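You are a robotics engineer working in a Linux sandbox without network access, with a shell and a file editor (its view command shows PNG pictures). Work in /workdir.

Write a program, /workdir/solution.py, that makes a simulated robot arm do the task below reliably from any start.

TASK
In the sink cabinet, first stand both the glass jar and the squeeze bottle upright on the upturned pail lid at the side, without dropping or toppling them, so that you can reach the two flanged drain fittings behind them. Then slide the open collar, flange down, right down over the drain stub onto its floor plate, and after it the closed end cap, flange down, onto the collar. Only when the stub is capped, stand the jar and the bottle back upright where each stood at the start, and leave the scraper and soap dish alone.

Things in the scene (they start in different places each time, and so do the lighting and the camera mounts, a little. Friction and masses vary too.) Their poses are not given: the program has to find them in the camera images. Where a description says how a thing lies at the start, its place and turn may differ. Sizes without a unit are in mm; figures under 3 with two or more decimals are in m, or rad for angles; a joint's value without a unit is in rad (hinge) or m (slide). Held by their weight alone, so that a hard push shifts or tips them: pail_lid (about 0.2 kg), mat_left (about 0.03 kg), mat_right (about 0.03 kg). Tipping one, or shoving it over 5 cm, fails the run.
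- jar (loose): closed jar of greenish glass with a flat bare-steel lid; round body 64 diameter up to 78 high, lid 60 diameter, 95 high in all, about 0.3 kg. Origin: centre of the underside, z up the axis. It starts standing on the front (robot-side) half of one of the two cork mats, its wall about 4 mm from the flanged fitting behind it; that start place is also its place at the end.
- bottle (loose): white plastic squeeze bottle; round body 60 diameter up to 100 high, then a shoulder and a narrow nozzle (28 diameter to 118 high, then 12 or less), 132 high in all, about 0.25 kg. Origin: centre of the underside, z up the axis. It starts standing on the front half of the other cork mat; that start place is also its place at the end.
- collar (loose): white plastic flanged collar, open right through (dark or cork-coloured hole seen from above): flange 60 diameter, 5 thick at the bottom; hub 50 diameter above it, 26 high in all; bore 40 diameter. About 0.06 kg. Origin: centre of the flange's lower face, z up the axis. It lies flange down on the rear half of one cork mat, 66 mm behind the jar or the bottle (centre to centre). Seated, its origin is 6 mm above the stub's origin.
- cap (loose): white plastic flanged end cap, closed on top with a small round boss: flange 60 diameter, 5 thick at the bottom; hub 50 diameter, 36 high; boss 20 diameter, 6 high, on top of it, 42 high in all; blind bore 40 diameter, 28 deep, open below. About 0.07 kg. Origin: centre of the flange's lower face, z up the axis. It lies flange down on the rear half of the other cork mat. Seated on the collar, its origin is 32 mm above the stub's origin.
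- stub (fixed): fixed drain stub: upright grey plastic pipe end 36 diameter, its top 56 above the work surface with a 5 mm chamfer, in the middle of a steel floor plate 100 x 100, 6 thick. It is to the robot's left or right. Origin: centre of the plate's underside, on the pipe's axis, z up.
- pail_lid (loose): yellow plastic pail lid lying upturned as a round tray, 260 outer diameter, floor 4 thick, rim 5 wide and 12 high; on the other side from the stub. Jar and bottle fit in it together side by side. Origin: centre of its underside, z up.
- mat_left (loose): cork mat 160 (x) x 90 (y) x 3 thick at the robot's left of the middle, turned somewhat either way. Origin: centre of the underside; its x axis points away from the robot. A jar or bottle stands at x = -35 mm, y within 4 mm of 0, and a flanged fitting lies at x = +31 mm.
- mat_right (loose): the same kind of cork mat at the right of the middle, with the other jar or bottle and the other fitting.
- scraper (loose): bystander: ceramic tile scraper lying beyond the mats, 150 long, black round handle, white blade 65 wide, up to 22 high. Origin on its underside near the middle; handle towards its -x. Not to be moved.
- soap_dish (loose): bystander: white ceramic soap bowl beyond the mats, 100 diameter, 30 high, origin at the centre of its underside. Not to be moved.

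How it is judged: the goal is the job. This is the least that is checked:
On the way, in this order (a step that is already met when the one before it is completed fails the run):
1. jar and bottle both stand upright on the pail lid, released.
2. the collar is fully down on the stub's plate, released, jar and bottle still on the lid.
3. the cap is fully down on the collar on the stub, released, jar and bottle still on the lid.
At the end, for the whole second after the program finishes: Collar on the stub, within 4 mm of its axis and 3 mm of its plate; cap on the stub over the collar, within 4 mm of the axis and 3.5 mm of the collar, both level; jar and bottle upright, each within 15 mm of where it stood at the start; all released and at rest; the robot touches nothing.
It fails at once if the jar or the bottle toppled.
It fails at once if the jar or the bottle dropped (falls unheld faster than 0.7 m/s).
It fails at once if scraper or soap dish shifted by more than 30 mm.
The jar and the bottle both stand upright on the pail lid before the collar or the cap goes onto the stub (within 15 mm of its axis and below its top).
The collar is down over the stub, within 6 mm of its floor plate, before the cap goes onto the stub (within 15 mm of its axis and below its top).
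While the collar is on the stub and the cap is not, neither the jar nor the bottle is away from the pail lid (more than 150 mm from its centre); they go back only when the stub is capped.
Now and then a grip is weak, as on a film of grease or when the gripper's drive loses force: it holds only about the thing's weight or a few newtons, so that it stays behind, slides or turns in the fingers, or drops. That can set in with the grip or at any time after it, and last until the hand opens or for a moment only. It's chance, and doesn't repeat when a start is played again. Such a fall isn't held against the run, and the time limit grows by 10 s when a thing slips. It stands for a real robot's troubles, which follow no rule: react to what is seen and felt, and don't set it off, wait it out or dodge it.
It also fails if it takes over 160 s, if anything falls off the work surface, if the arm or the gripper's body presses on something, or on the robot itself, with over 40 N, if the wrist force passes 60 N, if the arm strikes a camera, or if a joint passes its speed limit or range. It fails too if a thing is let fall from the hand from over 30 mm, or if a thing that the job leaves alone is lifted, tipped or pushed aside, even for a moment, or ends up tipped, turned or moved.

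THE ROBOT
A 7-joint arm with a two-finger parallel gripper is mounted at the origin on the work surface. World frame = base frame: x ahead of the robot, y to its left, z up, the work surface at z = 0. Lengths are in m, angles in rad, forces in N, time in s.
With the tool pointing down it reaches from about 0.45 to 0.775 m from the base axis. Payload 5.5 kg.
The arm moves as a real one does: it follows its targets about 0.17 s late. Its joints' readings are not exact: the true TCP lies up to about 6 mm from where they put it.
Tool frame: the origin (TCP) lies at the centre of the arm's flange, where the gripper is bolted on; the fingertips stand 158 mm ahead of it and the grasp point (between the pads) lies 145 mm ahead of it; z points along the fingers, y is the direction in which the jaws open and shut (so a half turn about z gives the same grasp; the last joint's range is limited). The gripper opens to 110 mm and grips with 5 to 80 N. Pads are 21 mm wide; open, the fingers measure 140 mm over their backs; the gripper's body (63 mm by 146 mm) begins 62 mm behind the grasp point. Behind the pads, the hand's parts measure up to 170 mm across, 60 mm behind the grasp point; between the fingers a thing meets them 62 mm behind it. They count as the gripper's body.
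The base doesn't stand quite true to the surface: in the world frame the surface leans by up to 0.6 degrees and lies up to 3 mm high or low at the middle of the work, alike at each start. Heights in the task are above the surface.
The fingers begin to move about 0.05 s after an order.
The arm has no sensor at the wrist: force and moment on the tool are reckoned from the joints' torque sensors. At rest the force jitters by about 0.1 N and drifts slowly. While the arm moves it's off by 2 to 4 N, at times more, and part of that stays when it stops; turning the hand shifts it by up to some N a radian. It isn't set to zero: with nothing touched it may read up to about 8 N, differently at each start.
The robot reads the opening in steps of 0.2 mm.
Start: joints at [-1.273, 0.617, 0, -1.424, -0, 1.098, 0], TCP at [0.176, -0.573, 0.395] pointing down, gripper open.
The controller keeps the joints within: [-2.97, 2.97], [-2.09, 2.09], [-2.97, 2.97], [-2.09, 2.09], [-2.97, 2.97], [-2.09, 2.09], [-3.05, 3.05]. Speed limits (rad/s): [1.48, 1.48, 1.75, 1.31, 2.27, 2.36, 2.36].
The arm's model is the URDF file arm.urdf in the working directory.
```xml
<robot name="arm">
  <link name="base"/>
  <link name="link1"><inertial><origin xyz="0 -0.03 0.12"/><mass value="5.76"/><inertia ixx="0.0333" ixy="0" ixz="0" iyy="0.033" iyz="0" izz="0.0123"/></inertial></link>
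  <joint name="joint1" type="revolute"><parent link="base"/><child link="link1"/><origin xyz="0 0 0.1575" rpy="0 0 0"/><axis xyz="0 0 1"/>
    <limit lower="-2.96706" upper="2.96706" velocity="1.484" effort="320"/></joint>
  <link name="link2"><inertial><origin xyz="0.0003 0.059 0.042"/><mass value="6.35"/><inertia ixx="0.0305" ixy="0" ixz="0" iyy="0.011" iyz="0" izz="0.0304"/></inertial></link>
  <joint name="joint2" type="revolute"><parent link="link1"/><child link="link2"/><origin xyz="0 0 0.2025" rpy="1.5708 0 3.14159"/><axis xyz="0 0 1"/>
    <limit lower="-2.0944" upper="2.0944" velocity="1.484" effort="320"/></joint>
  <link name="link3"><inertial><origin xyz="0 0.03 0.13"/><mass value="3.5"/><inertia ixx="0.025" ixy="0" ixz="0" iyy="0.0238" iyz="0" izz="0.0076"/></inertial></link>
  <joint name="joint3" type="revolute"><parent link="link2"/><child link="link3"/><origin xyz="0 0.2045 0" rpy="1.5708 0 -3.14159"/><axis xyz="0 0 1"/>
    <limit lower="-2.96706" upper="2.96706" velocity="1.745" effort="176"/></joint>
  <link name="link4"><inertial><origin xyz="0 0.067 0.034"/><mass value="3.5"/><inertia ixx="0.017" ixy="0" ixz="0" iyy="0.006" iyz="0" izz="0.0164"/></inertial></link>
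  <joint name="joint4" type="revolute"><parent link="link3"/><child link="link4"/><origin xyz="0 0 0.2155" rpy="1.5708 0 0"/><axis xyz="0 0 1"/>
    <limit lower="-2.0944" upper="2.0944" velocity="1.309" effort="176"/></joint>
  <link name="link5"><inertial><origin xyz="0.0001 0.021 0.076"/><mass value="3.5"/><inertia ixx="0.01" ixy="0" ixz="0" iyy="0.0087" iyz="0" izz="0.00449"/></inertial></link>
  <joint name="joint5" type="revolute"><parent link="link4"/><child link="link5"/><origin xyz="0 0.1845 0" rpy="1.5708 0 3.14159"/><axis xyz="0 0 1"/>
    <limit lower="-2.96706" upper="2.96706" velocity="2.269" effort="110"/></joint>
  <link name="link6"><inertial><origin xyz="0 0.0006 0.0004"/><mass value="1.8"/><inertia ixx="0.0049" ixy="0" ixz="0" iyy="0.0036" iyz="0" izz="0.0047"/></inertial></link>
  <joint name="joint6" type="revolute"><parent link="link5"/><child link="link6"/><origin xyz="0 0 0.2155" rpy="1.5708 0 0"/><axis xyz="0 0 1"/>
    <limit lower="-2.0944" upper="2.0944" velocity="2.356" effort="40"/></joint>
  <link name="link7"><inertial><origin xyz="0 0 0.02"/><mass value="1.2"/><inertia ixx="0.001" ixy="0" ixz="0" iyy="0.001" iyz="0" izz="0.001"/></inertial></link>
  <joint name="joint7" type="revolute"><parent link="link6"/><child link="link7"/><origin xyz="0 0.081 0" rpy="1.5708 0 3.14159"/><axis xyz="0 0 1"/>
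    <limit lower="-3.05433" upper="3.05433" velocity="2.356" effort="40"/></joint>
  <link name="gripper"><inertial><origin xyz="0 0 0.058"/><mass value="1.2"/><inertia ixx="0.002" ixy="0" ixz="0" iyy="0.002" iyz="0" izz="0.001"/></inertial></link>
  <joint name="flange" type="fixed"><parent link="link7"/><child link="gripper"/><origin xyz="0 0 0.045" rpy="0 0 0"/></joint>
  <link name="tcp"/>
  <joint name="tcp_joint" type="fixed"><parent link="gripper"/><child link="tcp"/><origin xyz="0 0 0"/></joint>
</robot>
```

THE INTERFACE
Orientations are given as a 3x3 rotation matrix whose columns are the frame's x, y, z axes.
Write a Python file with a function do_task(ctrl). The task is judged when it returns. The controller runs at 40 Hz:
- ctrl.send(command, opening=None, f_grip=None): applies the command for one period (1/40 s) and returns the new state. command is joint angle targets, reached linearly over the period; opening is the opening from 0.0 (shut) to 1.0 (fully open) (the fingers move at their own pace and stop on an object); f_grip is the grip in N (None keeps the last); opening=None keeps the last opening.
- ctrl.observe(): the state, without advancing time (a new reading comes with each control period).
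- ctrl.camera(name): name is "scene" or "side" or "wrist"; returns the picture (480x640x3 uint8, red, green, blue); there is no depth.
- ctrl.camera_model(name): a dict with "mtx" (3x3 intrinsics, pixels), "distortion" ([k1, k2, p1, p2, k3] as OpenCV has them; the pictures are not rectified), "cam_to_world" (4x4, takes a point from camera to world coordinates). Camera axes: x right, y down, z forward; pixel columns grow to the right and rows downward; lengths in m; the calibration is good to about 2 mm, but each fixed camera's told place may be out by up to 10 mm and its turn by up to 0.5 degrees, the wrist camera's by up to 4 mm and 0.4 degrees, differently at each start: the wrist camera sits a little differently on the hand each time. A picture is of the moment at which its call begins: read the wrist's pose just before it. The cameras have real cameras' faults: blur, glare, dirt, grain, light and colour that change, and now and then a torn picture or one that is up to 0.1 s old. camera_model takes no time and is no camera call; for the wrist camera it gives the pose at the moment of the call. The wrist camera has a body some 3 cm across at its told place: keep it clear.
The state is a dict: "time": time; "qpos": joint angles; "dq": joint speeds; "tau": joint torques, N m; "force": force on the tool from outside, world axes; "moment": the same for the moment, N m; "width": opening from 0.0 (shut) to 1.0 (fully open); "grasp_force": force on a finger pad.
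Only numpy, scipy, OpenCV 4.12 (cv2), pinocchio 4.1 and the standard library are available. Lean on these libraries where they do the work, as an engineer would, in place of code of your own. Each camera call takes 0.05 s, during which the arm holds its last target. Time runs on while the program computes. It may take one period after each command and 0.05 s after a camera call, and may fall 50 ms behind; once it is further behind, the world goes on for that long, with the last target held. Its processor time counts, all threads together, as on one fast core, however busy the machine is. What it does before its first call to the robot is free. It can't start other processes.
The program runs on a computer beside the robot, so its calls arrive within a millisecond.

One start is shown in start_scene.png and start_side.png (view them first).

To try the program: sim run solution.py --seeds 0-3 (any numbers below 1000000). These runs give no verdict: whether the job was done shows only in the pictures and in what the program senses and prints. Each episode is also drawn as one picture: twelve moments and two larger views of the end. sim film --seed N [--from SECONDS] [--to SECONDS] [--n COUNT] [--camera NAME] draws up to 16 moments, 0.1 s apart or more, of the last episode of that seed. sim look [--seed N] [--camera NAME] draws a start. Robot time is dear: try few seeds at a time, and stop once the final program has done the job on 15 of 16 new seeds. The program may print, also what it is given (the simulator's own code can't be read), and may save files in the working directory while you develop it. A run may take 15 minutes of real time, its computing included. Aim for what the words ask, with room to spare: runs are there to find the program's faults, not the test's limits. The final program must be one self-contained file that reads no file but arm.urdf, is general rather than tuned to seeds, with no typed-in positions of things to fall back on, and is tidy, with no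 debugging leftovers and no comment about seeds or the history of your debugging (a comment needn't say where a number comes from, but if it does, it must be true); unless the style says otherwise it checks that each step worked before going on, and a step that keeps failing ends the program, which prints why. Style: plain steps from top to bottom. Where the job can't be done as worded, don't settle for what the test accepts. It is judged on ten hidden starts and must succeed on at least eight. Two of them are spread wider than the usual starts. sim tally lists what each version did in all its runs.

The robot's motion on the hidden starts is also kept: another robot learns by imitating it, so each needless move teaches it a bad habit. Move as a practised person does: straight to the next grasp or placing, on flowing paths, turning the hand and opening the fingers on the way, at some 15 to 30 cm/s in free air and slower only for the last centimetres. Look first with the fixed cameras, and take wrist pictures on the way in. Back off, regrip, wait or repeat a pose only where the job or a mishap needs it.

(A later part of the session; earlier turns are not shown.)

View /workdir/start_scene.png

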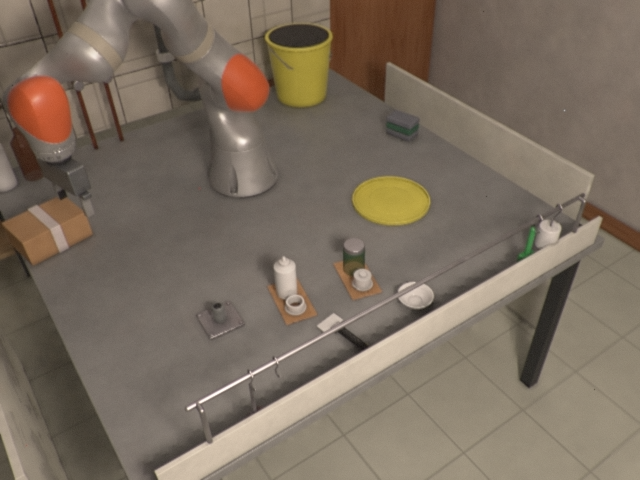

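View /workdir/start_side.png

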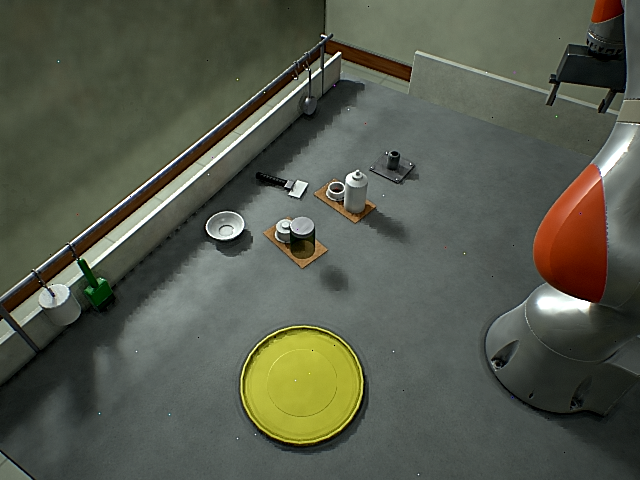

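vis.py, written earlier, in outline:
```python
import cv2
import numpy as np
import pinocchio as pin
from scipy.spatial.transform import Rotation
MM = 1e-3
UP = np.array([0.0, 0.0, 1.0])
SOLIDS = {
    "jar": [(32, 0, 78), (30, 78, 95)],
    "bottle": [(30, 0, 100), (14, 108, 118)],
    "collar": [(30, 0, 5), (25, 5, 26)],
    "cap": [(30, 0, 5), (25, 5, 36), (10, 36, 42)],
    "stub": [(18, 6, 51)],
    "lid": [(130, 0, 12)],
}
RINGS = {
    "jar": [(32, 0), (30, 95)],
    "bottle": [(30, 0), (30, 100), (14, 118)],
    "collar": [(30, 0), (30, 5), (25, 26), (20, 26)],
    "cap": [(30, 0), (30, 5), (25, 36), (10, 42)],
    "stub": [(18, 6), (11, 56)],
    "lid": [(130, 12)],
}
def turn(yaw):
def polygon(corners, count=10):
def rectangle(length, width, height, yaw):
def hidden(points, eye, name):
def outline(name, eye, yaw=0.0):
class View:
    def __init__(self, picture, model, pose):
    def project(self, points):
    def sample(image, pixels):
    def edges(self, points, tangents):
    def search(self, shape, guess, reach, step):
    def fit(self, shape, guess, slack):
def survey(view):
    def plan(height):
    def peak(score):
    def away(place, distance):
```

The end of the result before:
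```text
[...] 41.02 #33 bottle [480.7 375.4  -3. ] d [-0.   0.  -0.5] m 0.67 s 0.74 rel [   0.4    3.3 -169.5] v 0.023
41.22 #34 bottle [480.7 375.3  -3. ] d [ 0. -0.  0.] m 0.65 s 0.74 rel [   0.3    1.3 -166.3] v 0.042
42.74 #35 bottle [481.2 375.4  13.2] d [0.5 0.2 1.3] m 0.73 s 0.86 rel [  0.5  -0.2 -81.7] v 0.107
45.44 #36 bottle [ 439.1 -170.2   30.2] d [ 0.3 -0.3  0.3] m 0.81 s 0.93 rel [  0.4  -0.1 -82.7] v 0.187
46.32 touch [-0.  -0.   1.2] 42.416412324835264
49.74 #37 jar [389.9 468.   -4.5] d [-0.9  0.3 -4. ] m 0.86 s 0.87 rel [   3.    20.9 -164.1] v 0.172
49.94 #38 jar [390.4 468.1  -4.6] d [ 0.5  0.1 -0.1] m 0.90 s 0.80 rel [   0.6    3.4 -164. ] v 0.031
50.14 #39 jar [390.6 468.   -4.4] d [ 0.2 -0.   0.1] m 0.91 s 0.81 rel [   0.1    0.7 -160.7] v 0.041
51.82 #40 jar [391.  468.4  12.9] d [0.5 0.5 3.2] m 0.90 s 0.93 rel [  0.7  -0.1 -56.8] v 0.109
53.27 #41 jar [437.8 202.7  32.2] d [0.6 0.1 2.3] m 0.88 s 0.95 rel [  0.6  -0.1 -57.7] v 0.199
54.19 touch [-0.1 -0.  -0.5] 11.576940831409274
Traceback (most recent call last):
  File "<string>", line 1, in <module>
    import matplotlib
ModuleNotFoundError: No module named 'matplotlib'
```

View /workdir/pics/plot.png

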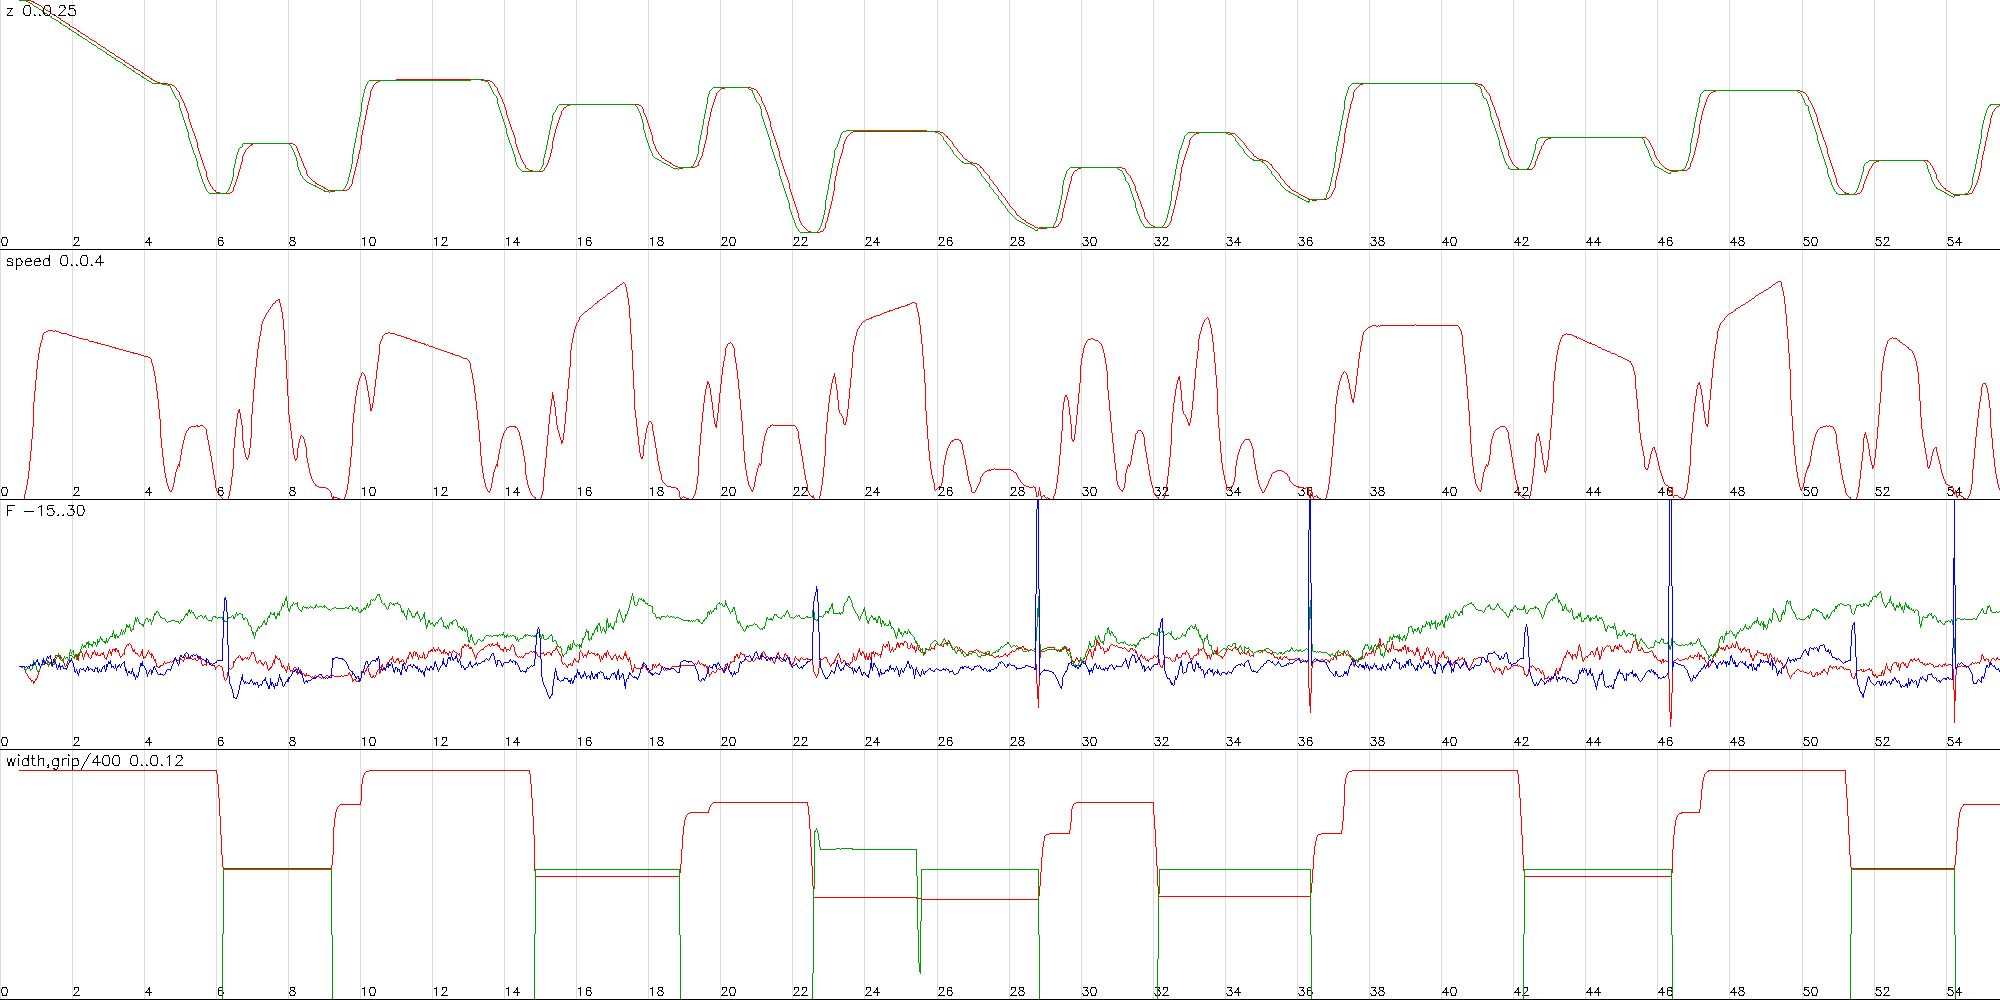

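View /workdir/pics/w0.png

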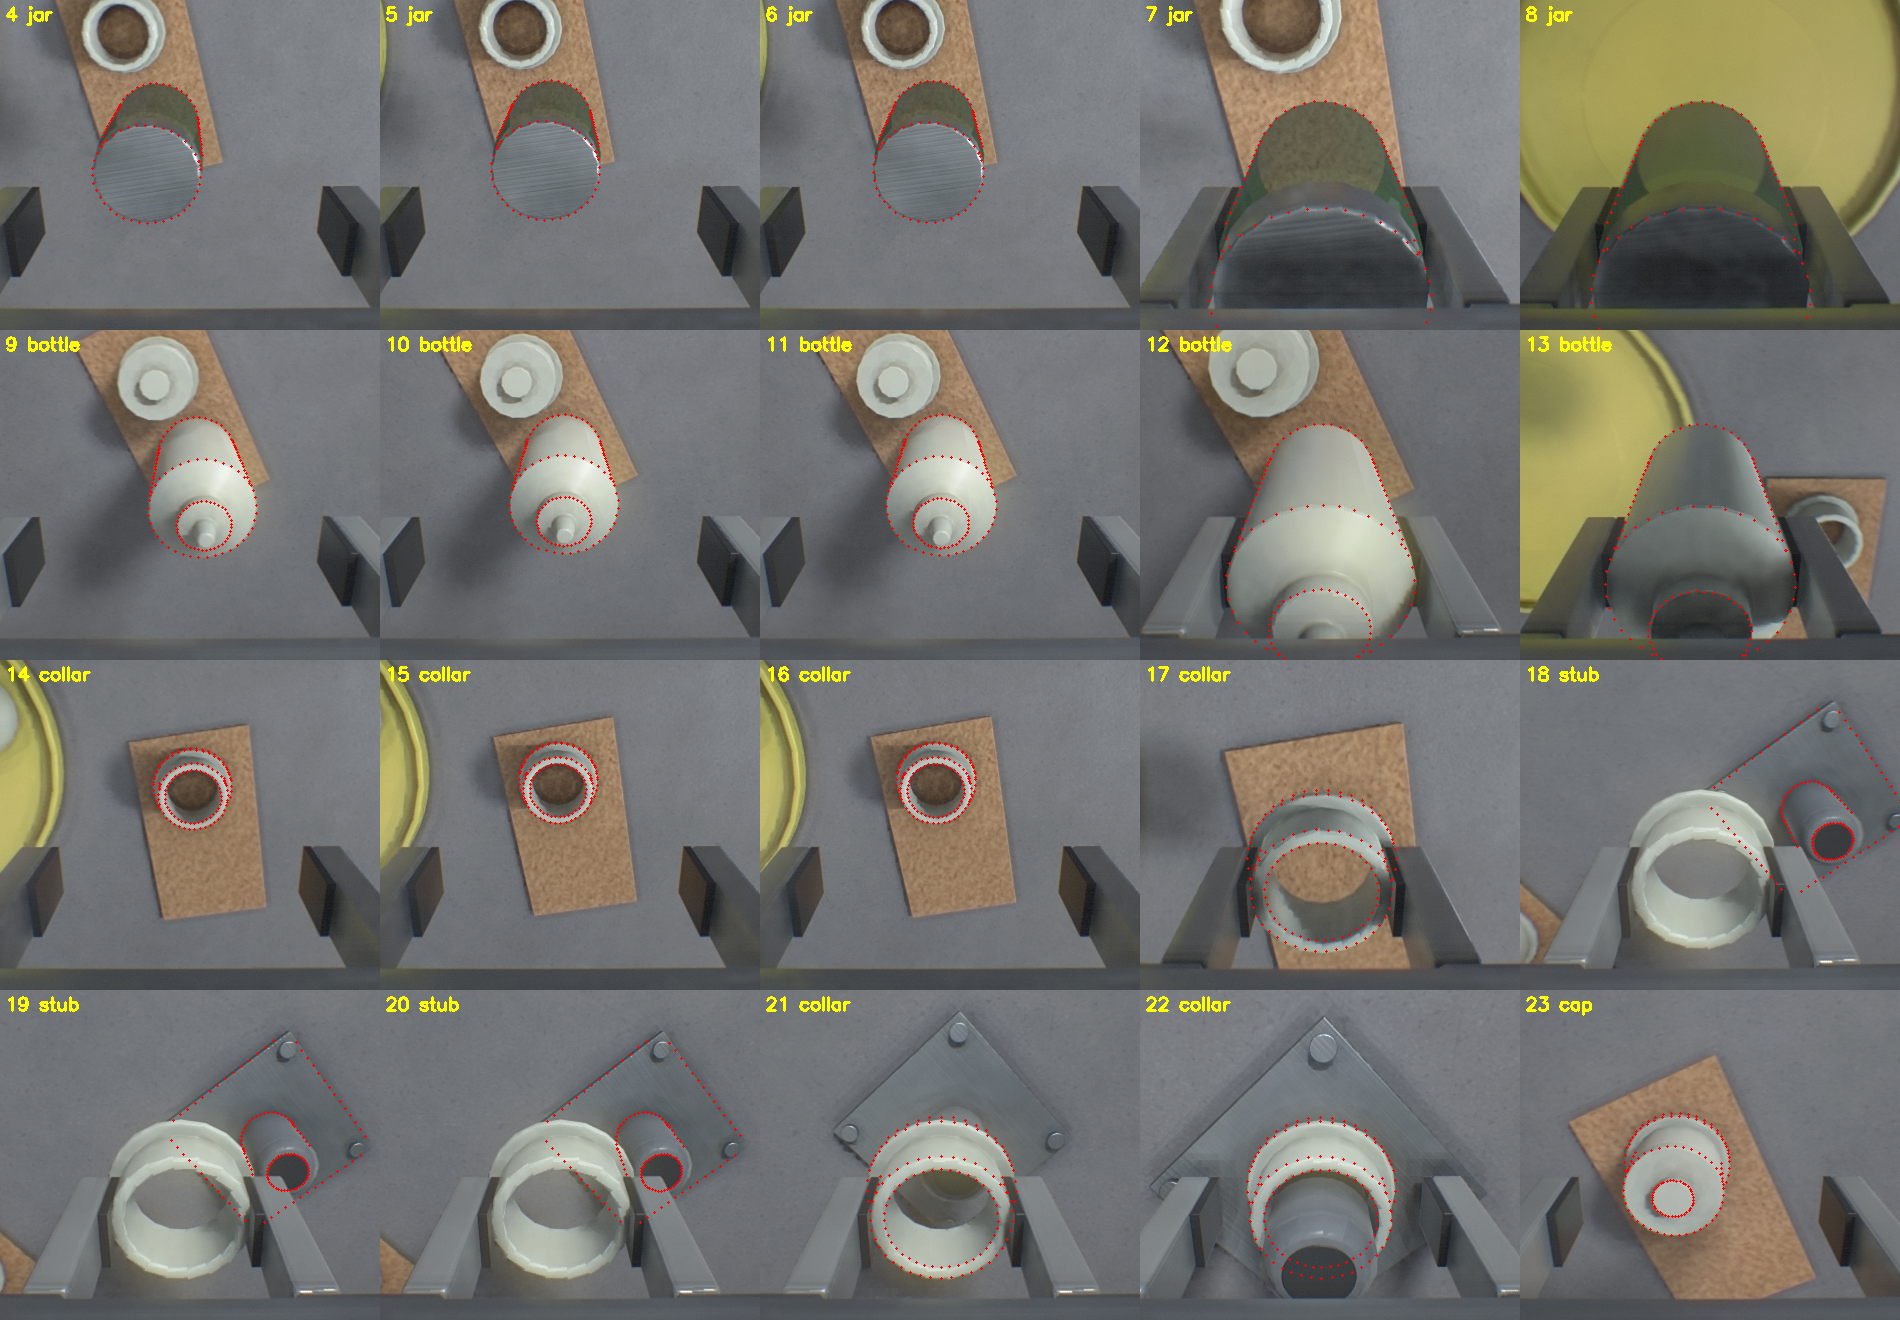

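```bash
cd /workdir; python an.py logs/a1.pkl 5.7-6.6 25.3-25.65 28.3-29.1 45.9-46.7 8.7-9.4| sed -n '/^$/,$p'; python - <<'E'
import pickle,numpy as np
from scipy.optimize import least_squares
from scipy.signal import lfilter
L=pickle.load(open('logs/a1.pkl','rb'));S=L['steps']
t=np.array([s[2]['time'] for s in S]);print(np.unique(np.round(np.diff(t),3),return_counts=True))
T=np.arange(t[0],t[-1],.025);i=np.searchsorted(t,T+1e-6)-1
u=np.array([s[0] for s in S])[i];q=np.array([s[2]['qpos'] for s in S]);k=np.round((t-t[0])/.025).astype(int).clip(0,len(T)-1)
for j in (0,1,3):
    du=u[:,j]-u[0,j];A=np.stack([np.r_[np.zeros(d),du[:len(du)-d]] for d in range(24)],1)[k]
    print(np.round(np.linalg.lstsq(A,q[:,j]-q[0,j],rcond=None)[0],2))
E
```

```text

5.717 [432.4 166.5  60.8] [434.6 166.2  77.2] [ 0.1  5.5 -0.1] 109.9 0.0 1.0
5.742 [432.2 166.5  59.4] [434.2 166.2  74.5] [0.2 5.7 0.5] 109.9 0.0 1.0
5.767 [432.  166.6  58.2] [433.9 166.3  71.9] [0.5 5.2 0.3] 109.9 0.0 1.0
5.792 [431.9 166.6  57.4] [433.6 166.4  69.5] [0.6 5.1 0.1] 109.9 0.0 1.0
5.817 [431.9 166.6  56.9] [433.3 166.4  67.3] [ 0.6  5.  -0.6] 109.9 0.0 1.0
5.842 [431.8 166.6  56.6] [433.  166.4  65.3] [ 0.5  5.2 -0.3] 109.9 0.0 1.0
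5.867 [431.8 166.6  56.4] [432.8 166.5  63.6] [ 0.4  5.  -0.7] 109.9 0.0 1.0
5.892 [431.8 166.6  56.4] [432.5 166.5  62.2] [ 0.2  5.4 -0.8] 109.9 0.0 1.0
5.917 [431.8 166.6  56.4] [432.3 166.5  60.9] [ 0.   5.7 -0.5] 109.9 0.0 1.0
5.942 [431.8 166.6  56.4] [432.2 166.5  59.9] [ 0.   5.8 -0.3] 109.9 0.0 1.0
5.967 [431.8 166.6  56.4] [432.1 166.5  59.1] [-0.3  5.8 -0.2] 109.9 0.0 1.0
5.992 [431.8 166.6  56.4] [432.  166.5  58.5] [-0.7  5.7 -0.1] 109.9 0.0 0.0
6.017 [431.8 166.6  56.4] [431.9 166.6  58. ] [-0.4  5.7 -0.2] 109.9 0.0 0.0
6.042 [431.8 166.6  56.4] [431.9 166.6  57.6] [-0.1  5.5  0.1] 106.9 0.0 0.0
6.067 [431.8 166.6  56.4] [431.9 166.6  57.3] [0.  5.6 0.2] 101.0 0.0 0.0
6.092 [431.8 166.6  56.4] [431.9 166.6  57.1] [0.  5.7 0.2] 93.0 0.0 0.0
6.117 [431.8 166.6  56.4] [431.8 166.6  56.9] [-0.1  5.7  0.2] 84.1 0.0 0.0
6.142 [431.8 166.6  56.4] [431.8 166.6  56.8] [-0.2  5.7  0.2] 74.7 0.0 0.0
6.167 [431.8 166.6  56.4] [431.8 166.6  56.7] [-0.3  5.6  0.2] 64.6 0.0 0.0
6.192 [431.8 166.6  56.4] [431.8 166.6  56.6] [-1.5  4.9  8.1] 63.2 25.0 0.0
6.217 [431.8 166.6  56.4] [431.8 166.6  56.6] [-2.2  5.  10. ] 63.2 25.0 0.0
6.242 [431.8 166.6  56.5] [431.8 166.6  56.6] [-2.4  4.9 11.1] 63.2 25.0 0.0
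6.267 [431.8 166.6  56.8] [431.8 166.6  56.6] [-2.6  4.9 11.6] 63.2 25.0 0.0
6.292 [431.8 166.6  57.3] [431.8 166.6  56.6] [-2.5  5.  10.8] 63.2 25.0 0.0
6.317 [431.8 166.6  58.2] [431.8 166.6  56.7] [-2.   5.1  7.1] 63.2 25.0 0.0
6.342 [431.8 166.6  59.6] [431.8 166.6  56.7] [-0.6  5.6 -1.3] 63.2 25.0 0.0
6.367 [431.8 166.6  61.5] [431.8 166.6  56.9] [-0.5  5.6 -3.9] 63.2 25.0 0.0
6.392 [431.8 166.6  64.1] [431.7 166.6  57.2] [-0.7  5.7 -4.1] 63.2 25.0 0.0
6.417 [431.8 166.6  67.2] [431.7 166.6  57.8] [-0.5  5.8 -4.7] 63.2 25.0 0.0
6.442 [431.8 166.6  70.9] [431.6 166.6  58.6] [-0.3  6.1 -5.3] 63.2 25.0 0.0
6.467 [431.8 166.6  75. ] [431.6 166.6  59.9] [-0.   5.7 -6.1] 63.2 25.0 0.0
6.492 [431.8 166.6  79.4] [431.6 166.5  61.5] [ 0.7  5.4 -6.5] 63.2 25.0 0.0
6.517 [431.8 166.6  84. ] [431.6 166.5  63.6] [ 0.6  5.4 -6.5] 63.2 25.0 0.0
6.542 [431.8 166.6  88.4] [431.6 166.5  66.1] [ 1.   6.1 -6.7] 63.2 25.0 0.0
6.567 [431.8 166.6  92.5] [431.6 166.5  69. ] [ 1.3  6.5 -6.6] 63.2 25.0 0.0
6.592 [431.8 166.7  96.2] [431.7 166.6  72.2] [ 1.5  6.  -6.1] 63.2 25.0 0.0

25.317 [ 507.1 -344.2  119. ] [ 528.4 -297.3  119. ] [ 3.6  2.5 -1.2] 49.1 29.0 0.0
25.342 [ 503.5 -351.2  119. ] [ 525.4 -304.6  119. ] [ 3.2  2.3 -1.7] 49.1 29.0 0.0
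25.367 [ 500.  -357.9  119. ] [ 522.3 -311.8  119. ] [ 3.4  2.1 -3.2] 49.1 29.0 0.0
25.392 [ 496.4 -364.4  119. ] [ 519.1 -319.1  119. ] [ 2.5  1.1 -1.9] 49.1 29.0 0.0
25.417 [ 493.  -370.5  119. ] [ 515.9 -326.2  119. ] [ 2.7  0.9 -1. ] 49.1 29.0 0.0
25.442 [ 489.7 -376.1  119. ] [ 512.5 -333.3  119. ] [ 3.1  1.3 -1.3] 49.1 29.0 0.0
25.467 [ 486.7 -381.3  119. ] [ 509.2 -340.2  119. ] [ 3.6  1.  -1.8] 48.4 18.7 0.0
25.492 [ 483.9 -385.9  119. ] [ 505.8 -346.9  119. ] [ 3.2  0.7 -2. ] 48.6 8.3 0.0
25.517 [ 481.4 -389.9  119. ] [ 502.4 -353.4  119. ] [ 2.8  0.6 -2.4] 48.6 5.8 0.0
25.542 [ 479.3 -393.4  119. ] [ 499.1 -359.6  119. ] [ 2.7 -0.1 -2.6] 48.6 5.1 0.0
25.567 [ 477.5 -396.2  119. ] [ 495.8 -365.4  119. ] [ 2.4 -0.1 -2.2] 48.4 25.0 0.0
25.592 [ 476.1 -398.4  119. ] [ 492.8 -370.9  119. ] [ 2.6  0.  -1.5] 48.4 25.0 0.0
25.617 [ 475.  -400.1  119. ] [ 489.9 -375.9  119. ] [ 2.2 -1.2 -2. ] 48.4 25.0 0.0
25.642 [ 474.2 -401.4  119. ] [ 487.2 -380.4  119. ] [ 2.1 -1.1 -2.3] 48.4 25.0 0.0

28.317 [ 426.8 -433.9   28. ] [ 426.7 -433.8   32.3] [ 3.2  0.2 -1.3] 48.4 25.0 0.0
28.342 [ 426.8 -433.9   27.5] [ 426.7 -433.8   31.6] [ 3.3  0.  -1.2] 48.4 25.0 0.0
28.367 [ 426.8 -433.9   27. ] [ 426.7 -433.8   30.9] [ 3.4 -0.1 -1.1] 48.4 25.0 0.0
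28.392 [ 426.8 -433.9   26.5] [ 426.7 -433.8   30.2] [ 3.5 -0.5 -1.1] 48.4 25.0 0.0
28.417 [ 426.8 -433.9   26. ] [ 426.7 -433.8   29.6] [ 3.  -0.5 -1.1] 48.4 25.0 0.0
28.442 [ 426.8 -433.9   25.5] [ 426.7 -433.8   29. ] [ 2.9 -0.5 -0.9] 48.4 25.0 0.0
28.467 [ 426.8 -433.9   25. ] [ 426.7 -433.8   28.5] [ 3.2 -0.5 -0.7] 48.4 25.0 0.0
28.492 [ 426.8 -433.9   24.5] [ 426.7 -433.8   27.9] [ 3.  -0.5 -0.7] 48.4 25.0 0.0
28.517 [ 426.8 -433.9   24. ] [ 426.7 -433.8   27.4] [ 3.  -0.3 -0.8] 48.4 25.0 0.0
28.542 [ 426.8 -433.9   23.5] [ 426.7 -433.8   26.8] [ 2.7 -0.4 -0.9] 48.4 25.0 0.0
28.567 [ 426.8 -433.9   23. ] [ 426.7 -433.8   26.3] [ 2.7 -0.4 -0.9] 48.4 25.0 0.0
28.592 [ 426.8 -433.9   22.5] [ 426.8 -433.8   25.8] [ 2.9 -0.2 -0.9] 48.4 25.0 0.0
28.617 [ 426.8 -433.9   22. ] [ 426.7 -433.8   25.3] [ 2.9 -0.2 -1.1] 48.4 25.0 0.0
28.642 [ 426.8 -433.9   21.5] [ 426.8 -433.8   24.8] [ 2.7 -0.2 -1. ] 48.4 25.0 0.0
28.667 [ 426.8 -433.9   21. ] [ 426.7 -433.8   24.3] [ 2.7 -0.3 -1.2] 48.4 25.0 0.0
28.692 [ 426.8 -433.9   20.5] [ 426.7 -433.8   23.8] [ 2.7 -0.1 -1.3] 48.4 25.0 0.0
28.717 [ 426.8 -433.9   20. ] [ 426.7 -433.8   23.3] [ 2.7  0.1 -1.4] 48.4 25.0 0.0
28.742 [ 426.8 -433.9   19.6] [ 426.7 -433.8   22.7] [ 2.7  0.  -1.5] 48.4 25.0 0.0
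28.767 [ 426.8 -433.9   19.2] [ 426.8 -433.8   22.3] [-2.   2.6 25.7] 48.4 25.0 0.0
28.792 [ 426.8 -433.9   20. ] [ 426.8 -433.9   22.1] [-4.4  5.1 34. ] 48.4 25.1 0.7272727272727273
28.817 [ 426.8 -433.8   21.5] [ 426.8 -433.9   21.9] [-7.5  9.5 42.5] 48.4 25.1 0.7272727272727273
28.842 [ 426.8 -433.8   22.3] [ 426.9 -434.    21.6] [ 0.2  2.1 -2.8] 51.5 0.0 0.7272727272727273
28.867 [ 426.8 -433.8   22.3] [ 426.9 -433.9   21.2] [ 2.6 -0.3 -2.4] 57.6 0.0 0.7272727272727273
28.892 [ 426.8 -433.8   22.3] [ 426.8 -433.9   21.1] [ 2.9 -0.4 -2. ] 65.3 0.0 0.7272727272727273
28.917 [ 426.8 -433.8   22.3] [ 426.8 -433.8   21.2] [ 2.9 -0.5 -1.8] 71.4 0.0 0.7272727272727273
28.942 [ 426.8 -433.8   22.3] [ 426.7 -433.8   21.3] [ 3.  -0.4 -1.7] 74.9 0.0 0.7272727272727273
28.967 [ 426.8 -433.8   22.3] [ 426.8 -433.8   21.5] [ 3.  -0.5 -1.6] 77.1 0.0 0.7272727272727273
28.992 [ 426.8 -433.8   22.3] [ 426.8 -433.8   21.7] [ 3.1 -0.4 -1.5] 78.2 0.0 0.7272727272727273
29.017 [ 426.8 -433.8   22.3] [ 426.8 -433.8   21.8] [ 3.2 -0.3 -1.6] 78.9 0.0 0.7272727272727273
29.042 [ 426.8 -433.8   22.3] [ 426.8 -433.8   21.9] [ 3.2 -0.2 -1.6] 79.4 0.0 0.7272727272727273
29.067 [ 426.8 -433.8   22.3] [ 426.8 -433.8   22. ] [ 3.2 -0.2 -1.6] 79.6 0.0 0.7272727272727273

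45.917 [ 417.1 -196.4   84.7] [ 417.3 -196.2   96.6] [ 1.6  1.  -2. ] 59.2 25.0 0.0
45.942 [ 417.1 -196.4   83.9] [ 417.3 -196.2   94.6] [ 1.8  1.4 -1.9] 59.2 25.0 0.0
45.967 [ 417.1 -196.4   83.2] [ 417.2 -196.3   92.7] [ 1.5  1.3 -2.4] 59.2 25.0 0.0
45.992 [ 417.1 -196.4   82.6] [ 417.2 -196.3   91. ] [ 1.2  1.2 -2.4] 59.2 25.0 0.0
46.017 [ 417.1 -196.4   82.1] [ 417.1 -196.3   89.4] [ 1.   1.1 -3. ] 59.2 25.0 0.0
46.042 [ 417.1 -196.4   81.6] [ 417.1 -196.3   88. ] [ 1.   1.  -2.9] 59.2 25.0 0.0
46.067 [ 417.1 -196.4   81.1] [ 417.  -196.3   86.8] [ 0.9  1.4 -3.1] 59.2 25.0 0.0
46.092 [ 417.1 -196.4   80.6] [ 417.  -196.4   85.7] [ 0.5  1.8 -3.1] 59.2 25.0 0.0
46.117 [ 417.1 -196.4   80.1] [ 417.  -196.4   84.8] [ 1.1  1.7 -2.9] 59.2 25.0 0.0
46.142 [ 417.1 -196.4   79.6] [ 417.  -196.4   84. ] [ 1.1  1.7 -2.9] 59.2 25.0 0.0
46.167 [ 417.1 -196.4   79.1] [ 417.  -196.4   83.2] [ 0.7  1.2 -2.8] 59.2 25.0 0.0
46.192 [ 417.1 -196.4   78.6] [ 417.  -196.4   82.5] [ 0.8  1.  -2.9] 59.2 25.0 0.0
46.217 [ 417.1 -196.4   78.1] [ 417.  -196.4   81.8] [ 0.9  0.9 -2.8] 59.2 25.0 0.0
46.242 [ 417.1 -196.4   77.6] [ 417.  -196.4   81.2] [ 0.8  1.  -2.5] 59.2 25.0 0.0
46.267 [ 417.1 -196.4   77.1] [ 417.  -196.4   80.6] [ 0.9  1.  -2.3] 59.2 25.0 0.0
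46.292 [ 417.1 -196.4   76.6] [ 417.  -196.4   80.1] [ 0.8  1.3 -2. ] 59.2 25.0 0.0
46.317 [ 417.1 -196.4   76.1] [ 417.  -196.4   79.6] [-5.6  0.3 39.4] 59.2 25.0 0.0
46.342 [ 417.1 -196.4   77. ] [ 417.2 -196.6   79.3] [-11.   -0.1  53.4] 59.2 25.0 0.8181818181818181
46.367 [ 417.  -196.4   78.7] [ 417.2 -196.8   79.1] [-8.4  1.2 49.2] 59.2 25.0 0.8181818181818181
46.392 [ 417.  -196.4   79.6] [ 417.3 -196.7   78.6] [-1.5  2.5 -1.6] 62.3 0.0 0.8181818181818181
46.417 [ 417.  -196.4   79.6] [ 417.2 -196.6   78.3] [ 0.2  1.6 -1.5] 68.4 0.0 0.8181818181818181
46.442 [ 417.  -196.4   79.6] [ 417.  -196.5   78.2] [ 0.7  1.3 -0.6] 76.1 0.0 0.8181818181818181
46.467 [ 417.  -196.4   79.6] [ 417.  -196.4   78.4] [ 1.   1.2 -0.2] 81.8 0.0 0.8181818181818181
46.492 [ 417.  -196.4   79.6] [ 417.  -196.4   78.6] [ 0.9  1.  -0.2] 85.0 0.0 0.8181818181818181
46.517 [ 417.  -196.4   79.6] [ 417.  -196.4   78.7] [ 1.1  0.8 -0.3] 87.2 0.0 0.8181818181818181
46.542 [ 417.  -196.4   79.6] [ 417.  -196.4   78.9] [ 1.2  0.8 -0.5] 88.3 0.0 0.8181818181818181
46.567 [ 417.  -196.4   79.6] [ 417.  -196.4   79.1] [ 1.2  0.7 -0.6] 89.0 0.0 0.8181818181818181
46.592 [ 417.  -196.4   79.6] [ 417.1 -196.5   79.2] [ 1.   0.7 -0.6] 89.5 0.0 0.8181818181818181
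46.617 [ 417.  -196.4   79.6] [ 417.1 -196.4   79.3] [ 1.   0.6 -0.6] 89.7 0.0 0.8181818181818181
46.642 [ 417.  -196.4   79.6] [ 417.  -196.4   79.4] [ 1.   0.5 -0.7] 89.7 0.0 0.8181818181818181
46.667 [ 417.  -196.4   79.7] [ 417.1 -196.4   79.4] [ 1.   0.7 -0.7] 90.0 0.0 0.8181818181818181
46.692 [ 417.  -196.4   80. ] [ 417.1 -196.4   79.5] [ 1.1  0.7 -0.7] 90.0 0.0 0.8181818181818181

8.717 [390.8 467.8  64.5] [390.8 467.6  68.2] [-2.   7.4 -3. ] 63.2 25.0 0.0
8.742 [390.8 467.8  64. ] [390.8 467.6  67.6] [-1.7  7.4 -3. ] 63.2 25.0 0.0
8.767 [390.8 467.8  63.6] [390.8 467.6  67. ] [-1.6  7.7 -3. ] 63.2 25.0 0.0
8.792 [390.8 467.8  63.1] [390.8 467.7  66.4] [-1.8  7.9 -2.9] 63.2 25.0 0.0
8.817 [390.8 467.8  62.6] [390.8 467.7  65.8] [-1.9  7.6 -2.7] 63.2 25.0 0.0
8.842 [390.8 467.8  62.1] [390.8 467.7  65.3] [-2.   7.5 -2.5] 63.2 25.0 0.0
8.867 [390.8 467.8  61.6] [390.8 467.7  64.8] [-2.2  7.6 -2.3] 63.2 25.0 0.0
8.892 [390.8 467.8  61.1] [390.8 467.7  64.3] [-2.1  7.6 -2.4] 63.2 25.0 0.0
8.917 [390.8 467.8  60.7] [390.8 467.7  63.8] [-2.4  7.6 -2.4] 63.2 25.0 0.0
8.942 [390.8 467.8  60.2] [390.8 467.7  63.3] [-2.2  7.5 -2.7] 63.2 25.0 0.0
8.967 [390.8 467.8  59.7] [390.8 467.7  62.8] [-2.3  7.6 -2.8] 63.2 25.0 0.0
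8.992 [390.8 467.8  59.2] [390.8 467.7  62.3] [-2.2  7.8 -2.9] 63.2 25.0 0.0
9.017 [390.8 467.8  58.8] [390.8 467.7  61.8] [-2.1  7.4 -3. ] 63.2 25.0 0.0
9.042 [390.8 467.8  58.4] [390.8 467.7  61.3] [-2.   7.6 -3.1] 63.2 25.0 0.0
9.067 [390.8 467.8  58.2] [390.8 467.7  60.8] [-1.8  7.5 -2.9] 63.2 25.0 0.0
9.092 [390.8 467.8  58.1] [390.8 467.7  60.3] [-1.7  7.3 -3.1] 63.2 25.0 0.0
9.117 [390.8 467.8  58. ] [390.8 467.7  59.9] [-1.9  7.1 -2.9] 63.2 25.0 0.0
9.142 [390.8 467.8  58. ] [390.8 467.7  59.5] [-1.9  7.1 -2.8] 63.2 25.0 0.0
9.167 [390.8 467.7  58.8] [390.8 467.7  59.2] [-1.8  6.9 -2.8] 63.2 25.0 0.8545454545454545
9.192 [390.8 467.7  59.5] [390.8 467.7  58.9] [-1.7  7.1 -2.9] 63.2 25.0 0.8545454545454545
9.217 [390.8 467.7  59.5] [390.8 467.6  58.8] [-1.7  7.2  0.4] 66.3 0.0 0.8545454545454545
9.242 [390.8 467.7  59.5] [390.8 467.7  58.8] [-1.8  7.2  0.4] 72.4 0.0 0.8545454545454545
9.267 [390.8 467.7  59.5] [390.8 467.7  58.9] [-1.8  7.2  0.5] 80.1 0.0 0.8545454545454545
9.292 [390.8 467.7  59.5] [390.8 467.7  59. ] [-1.9  7.5  0.6] 85.8 0.0 0.8545454545454545
9.317 [390.8 467.7  59.5] [390.8 467.7  59.1] [-1.9  7.4  0.7] 89.0 0.0 0.8545454545454545
9.342 [390.8 467.7  59.5] [390.8 467.7  59.2] [-1.9  7.3  0.7] 91.2 0.0 0.8545454545454545
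9.367 [390.8 467.7  59.5] [390.8 467.7  59.3] [-1.9  7.3  0.7] 92.3 0.0 0.8545454545454545
9.392 [390.8 467.7  59.5] [390.8 467.7  59.3] [-1.9  7.3  0.6] 93.0 0.0 0.8545454545454545
(array([0.025, 0.075]), array([2084,   38]))
[ 0.01  0.    0.1   0.12  0.15  0.12  0.11  0.09  0.07  0.06  0.04  0.04
  0.01  0.03 -0.    0.03 -0.01  0.03 -0.02  0.03 -0.03  0.04 -0.05  0.04]
[ 0.14 -0.24  0.29 -0.07  0.32 -0.03  0.26 -0.04  0.2  -0.06  0.13 -0.04
  0.08 -0.02  0.05 -0.   -0.    0.03 -0.03  0.06 -0.07  0.08 -0.12  0.09]
[-0.57  1.15 -0.91  1.06 -0.74  0.93 -0.66  0.78 -0.59  0.63 -0.48  0.5
 -0.38  0.36 -0.29  0.24 -0.16  0.11 -0.04 -0.    0.09 -0.1   0.23 -0.17]
```

```bash
cd /workdir; cat > t4.py <<'E'
import sys,pickle,vis
from vis import *
exec(open('task.py').read())
np.set_printoptions(precision=1,suppress=True,linewidth=200)
L=pickle.load(open('logs/a1.pkl','rb'))
M=pin.buildModelFromUrdf('arm.urdf');D=M.createData()
def fk(q):
    pin.framesForwardKinematics(M,D,np.array(q));return D.oMf[M.getFrameId('tcp')].homogeneous
mount=L['dbg'][0][3];yaw=L['dbg'][0][5]
# per-ring radial residual (mm) at fitted pose, and fitted z, for candidate models
def run(name,idx):
    out=[]
    for e in L['dbg']:
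        if e[2]=='loc' and e[1] in idx:
            _,st,m,im=L['pics'][e[1]];v=View(im,m,fk(st['qpos'])@mount);p=e[5]
            for _ in range(3): p,s=v.fit(outline(name,v.eye-p,yaw),p,[.005]*3)
            out.append(np.r_[(p-e[5])[2]*1000+((e[5]-e[8])[2]*1000+GRIP_HEIGHT[name]*1000 if abs((e[5]-e[8])[2]+GRIP_HEIGHT.get(name,0))<.01 else (e[5][2]-ref)*1000),s*100])
    return np.array(out).T.ravel()
ref=-.0036
for b in (32,31,30):
  for t in ((30,95),(29.5,95),(29,95),(30,94)):
    vis.RINGS['jar']=[(b,0),t];print(b,t,run('jar',(5,6,7,8)))
ref=-.0046
for b in (30,29,28):
  for t in ((14,118),(13.5,118),(13,118)):
    vis.RINGS['bottle']=[(b,0),(30,100),t];print(b,t,run('bottle',(10,11,12,13)))
ref=-.0055
for k in (0,.3,.6):
    vis.RINGS['collar']=[(30-k,0),(30-k,5),(25-k,26),(20,26)];print(k,run('collar',(15,16,17,21)))
ref=-.0039
for k in (0,.3,.6):
    vis.RINGS['cap']=[(30-k,0),(30-k,5),(25-k,36),(10,42)];print(k,run('cap',(24,25,26,30)))
E
python t4.py
```

```text
32 (30, 95) [-0.5 -0.   5.   4.6 83.  92.  73.  71.1]
32 (29.5, 95) [ 0.5  1.2  4.2  3.1 85.2 90.8 77.3 63.2]
32 (29, 95) [-0.2  2.   3.2  2.4 80.7 78.2 71.1 66.2]
32 (30, 94) [ 3.4  2.7  4.9  4.7 93.1 93.  74.2 72.7]
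31 (30, 95) [-3.6  0.3  3.   4.7 75.7 87.1 64.4 57.6]
31 (29.5, 95) [ 1.   1.6  4.5  3.8 82.9 88.6 69.5 61. ]
31 (29, 95) [ 0.3  2.4  3.6  2.7 78.6 74.3 68.3 63.3]
31 (30, 94) [ 3.4  2.8  4.7  4.7 90.7 90.7 70.  59.2]
30 (30, 95) [-3.6  0.3  3.   4.7 75.7 87.1 64.4 57.6]
30 (29.5, 95) [ 1.   1.6  4.5  3.8 82.9 88.6 69.5 61. ]
30 (29, 95) [ 0.3  2.4  3.6  2.7 78.6 74.3 68.3 63.3]
30 (30, 94) [ 3.4  2.8  4.7  4.7 90.7 90.7 70.  59.2]
30 (14, 118) [-0.1 -0.   1.9  2.3 94.6 93.8 66.9 65. ]
30 (13.5, 118) [ 0.8  0.7  1.7  2.  83.8 82.9 64.5 67.5]
30 (13, 118) [ 1.3  1.   1.8  1.3 80.  79.1 64.5 62.6]
29 (14, 118) [ 0.4  0.4  2.   2.4 96.4 95.5 71.  65.1]
29 (13.5, 118) [ 1.3  1.1  1.8  2.1 86.6 84.8 66.4 69.8]
29 (13, 118) [ 1.7  1.4  2.   1.6 82.1 79.5 62.6 65.1]
28 (14, 118) [ 0.4  0.4  2.   2.4 96.4 95.5 71.  65.1]
28 (13.5, 118) [ 1.3  1.1  1.8  2.1 86.6 84.8 66.4 69.8]
28 (13, 118) [ 1.7  1.4  2.   1.6 82.1 79.5 62.6 65.1]
0 [-0.1 -0.2  2.5  1.1 94.7 91.7 60.2 69.8]
0.3 [ 1.9  2.1  3.5  1.6 93.8 91.5 64.3 73.4]
0.6 [ 4.4  4.5  4.7  2.6 93.8 93.8 71.8 79.8]
0 [-0.1  0.   0.8  0.9 85.6 86.4 78.  76.2]
0.3 [ 1.5  1.5  1.8  2.  86.9 85.4 79.2 75. ]
0.6 [ 3.5  3.4  3.1  3.6 92.1 92.1 81.6 74.3]
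```

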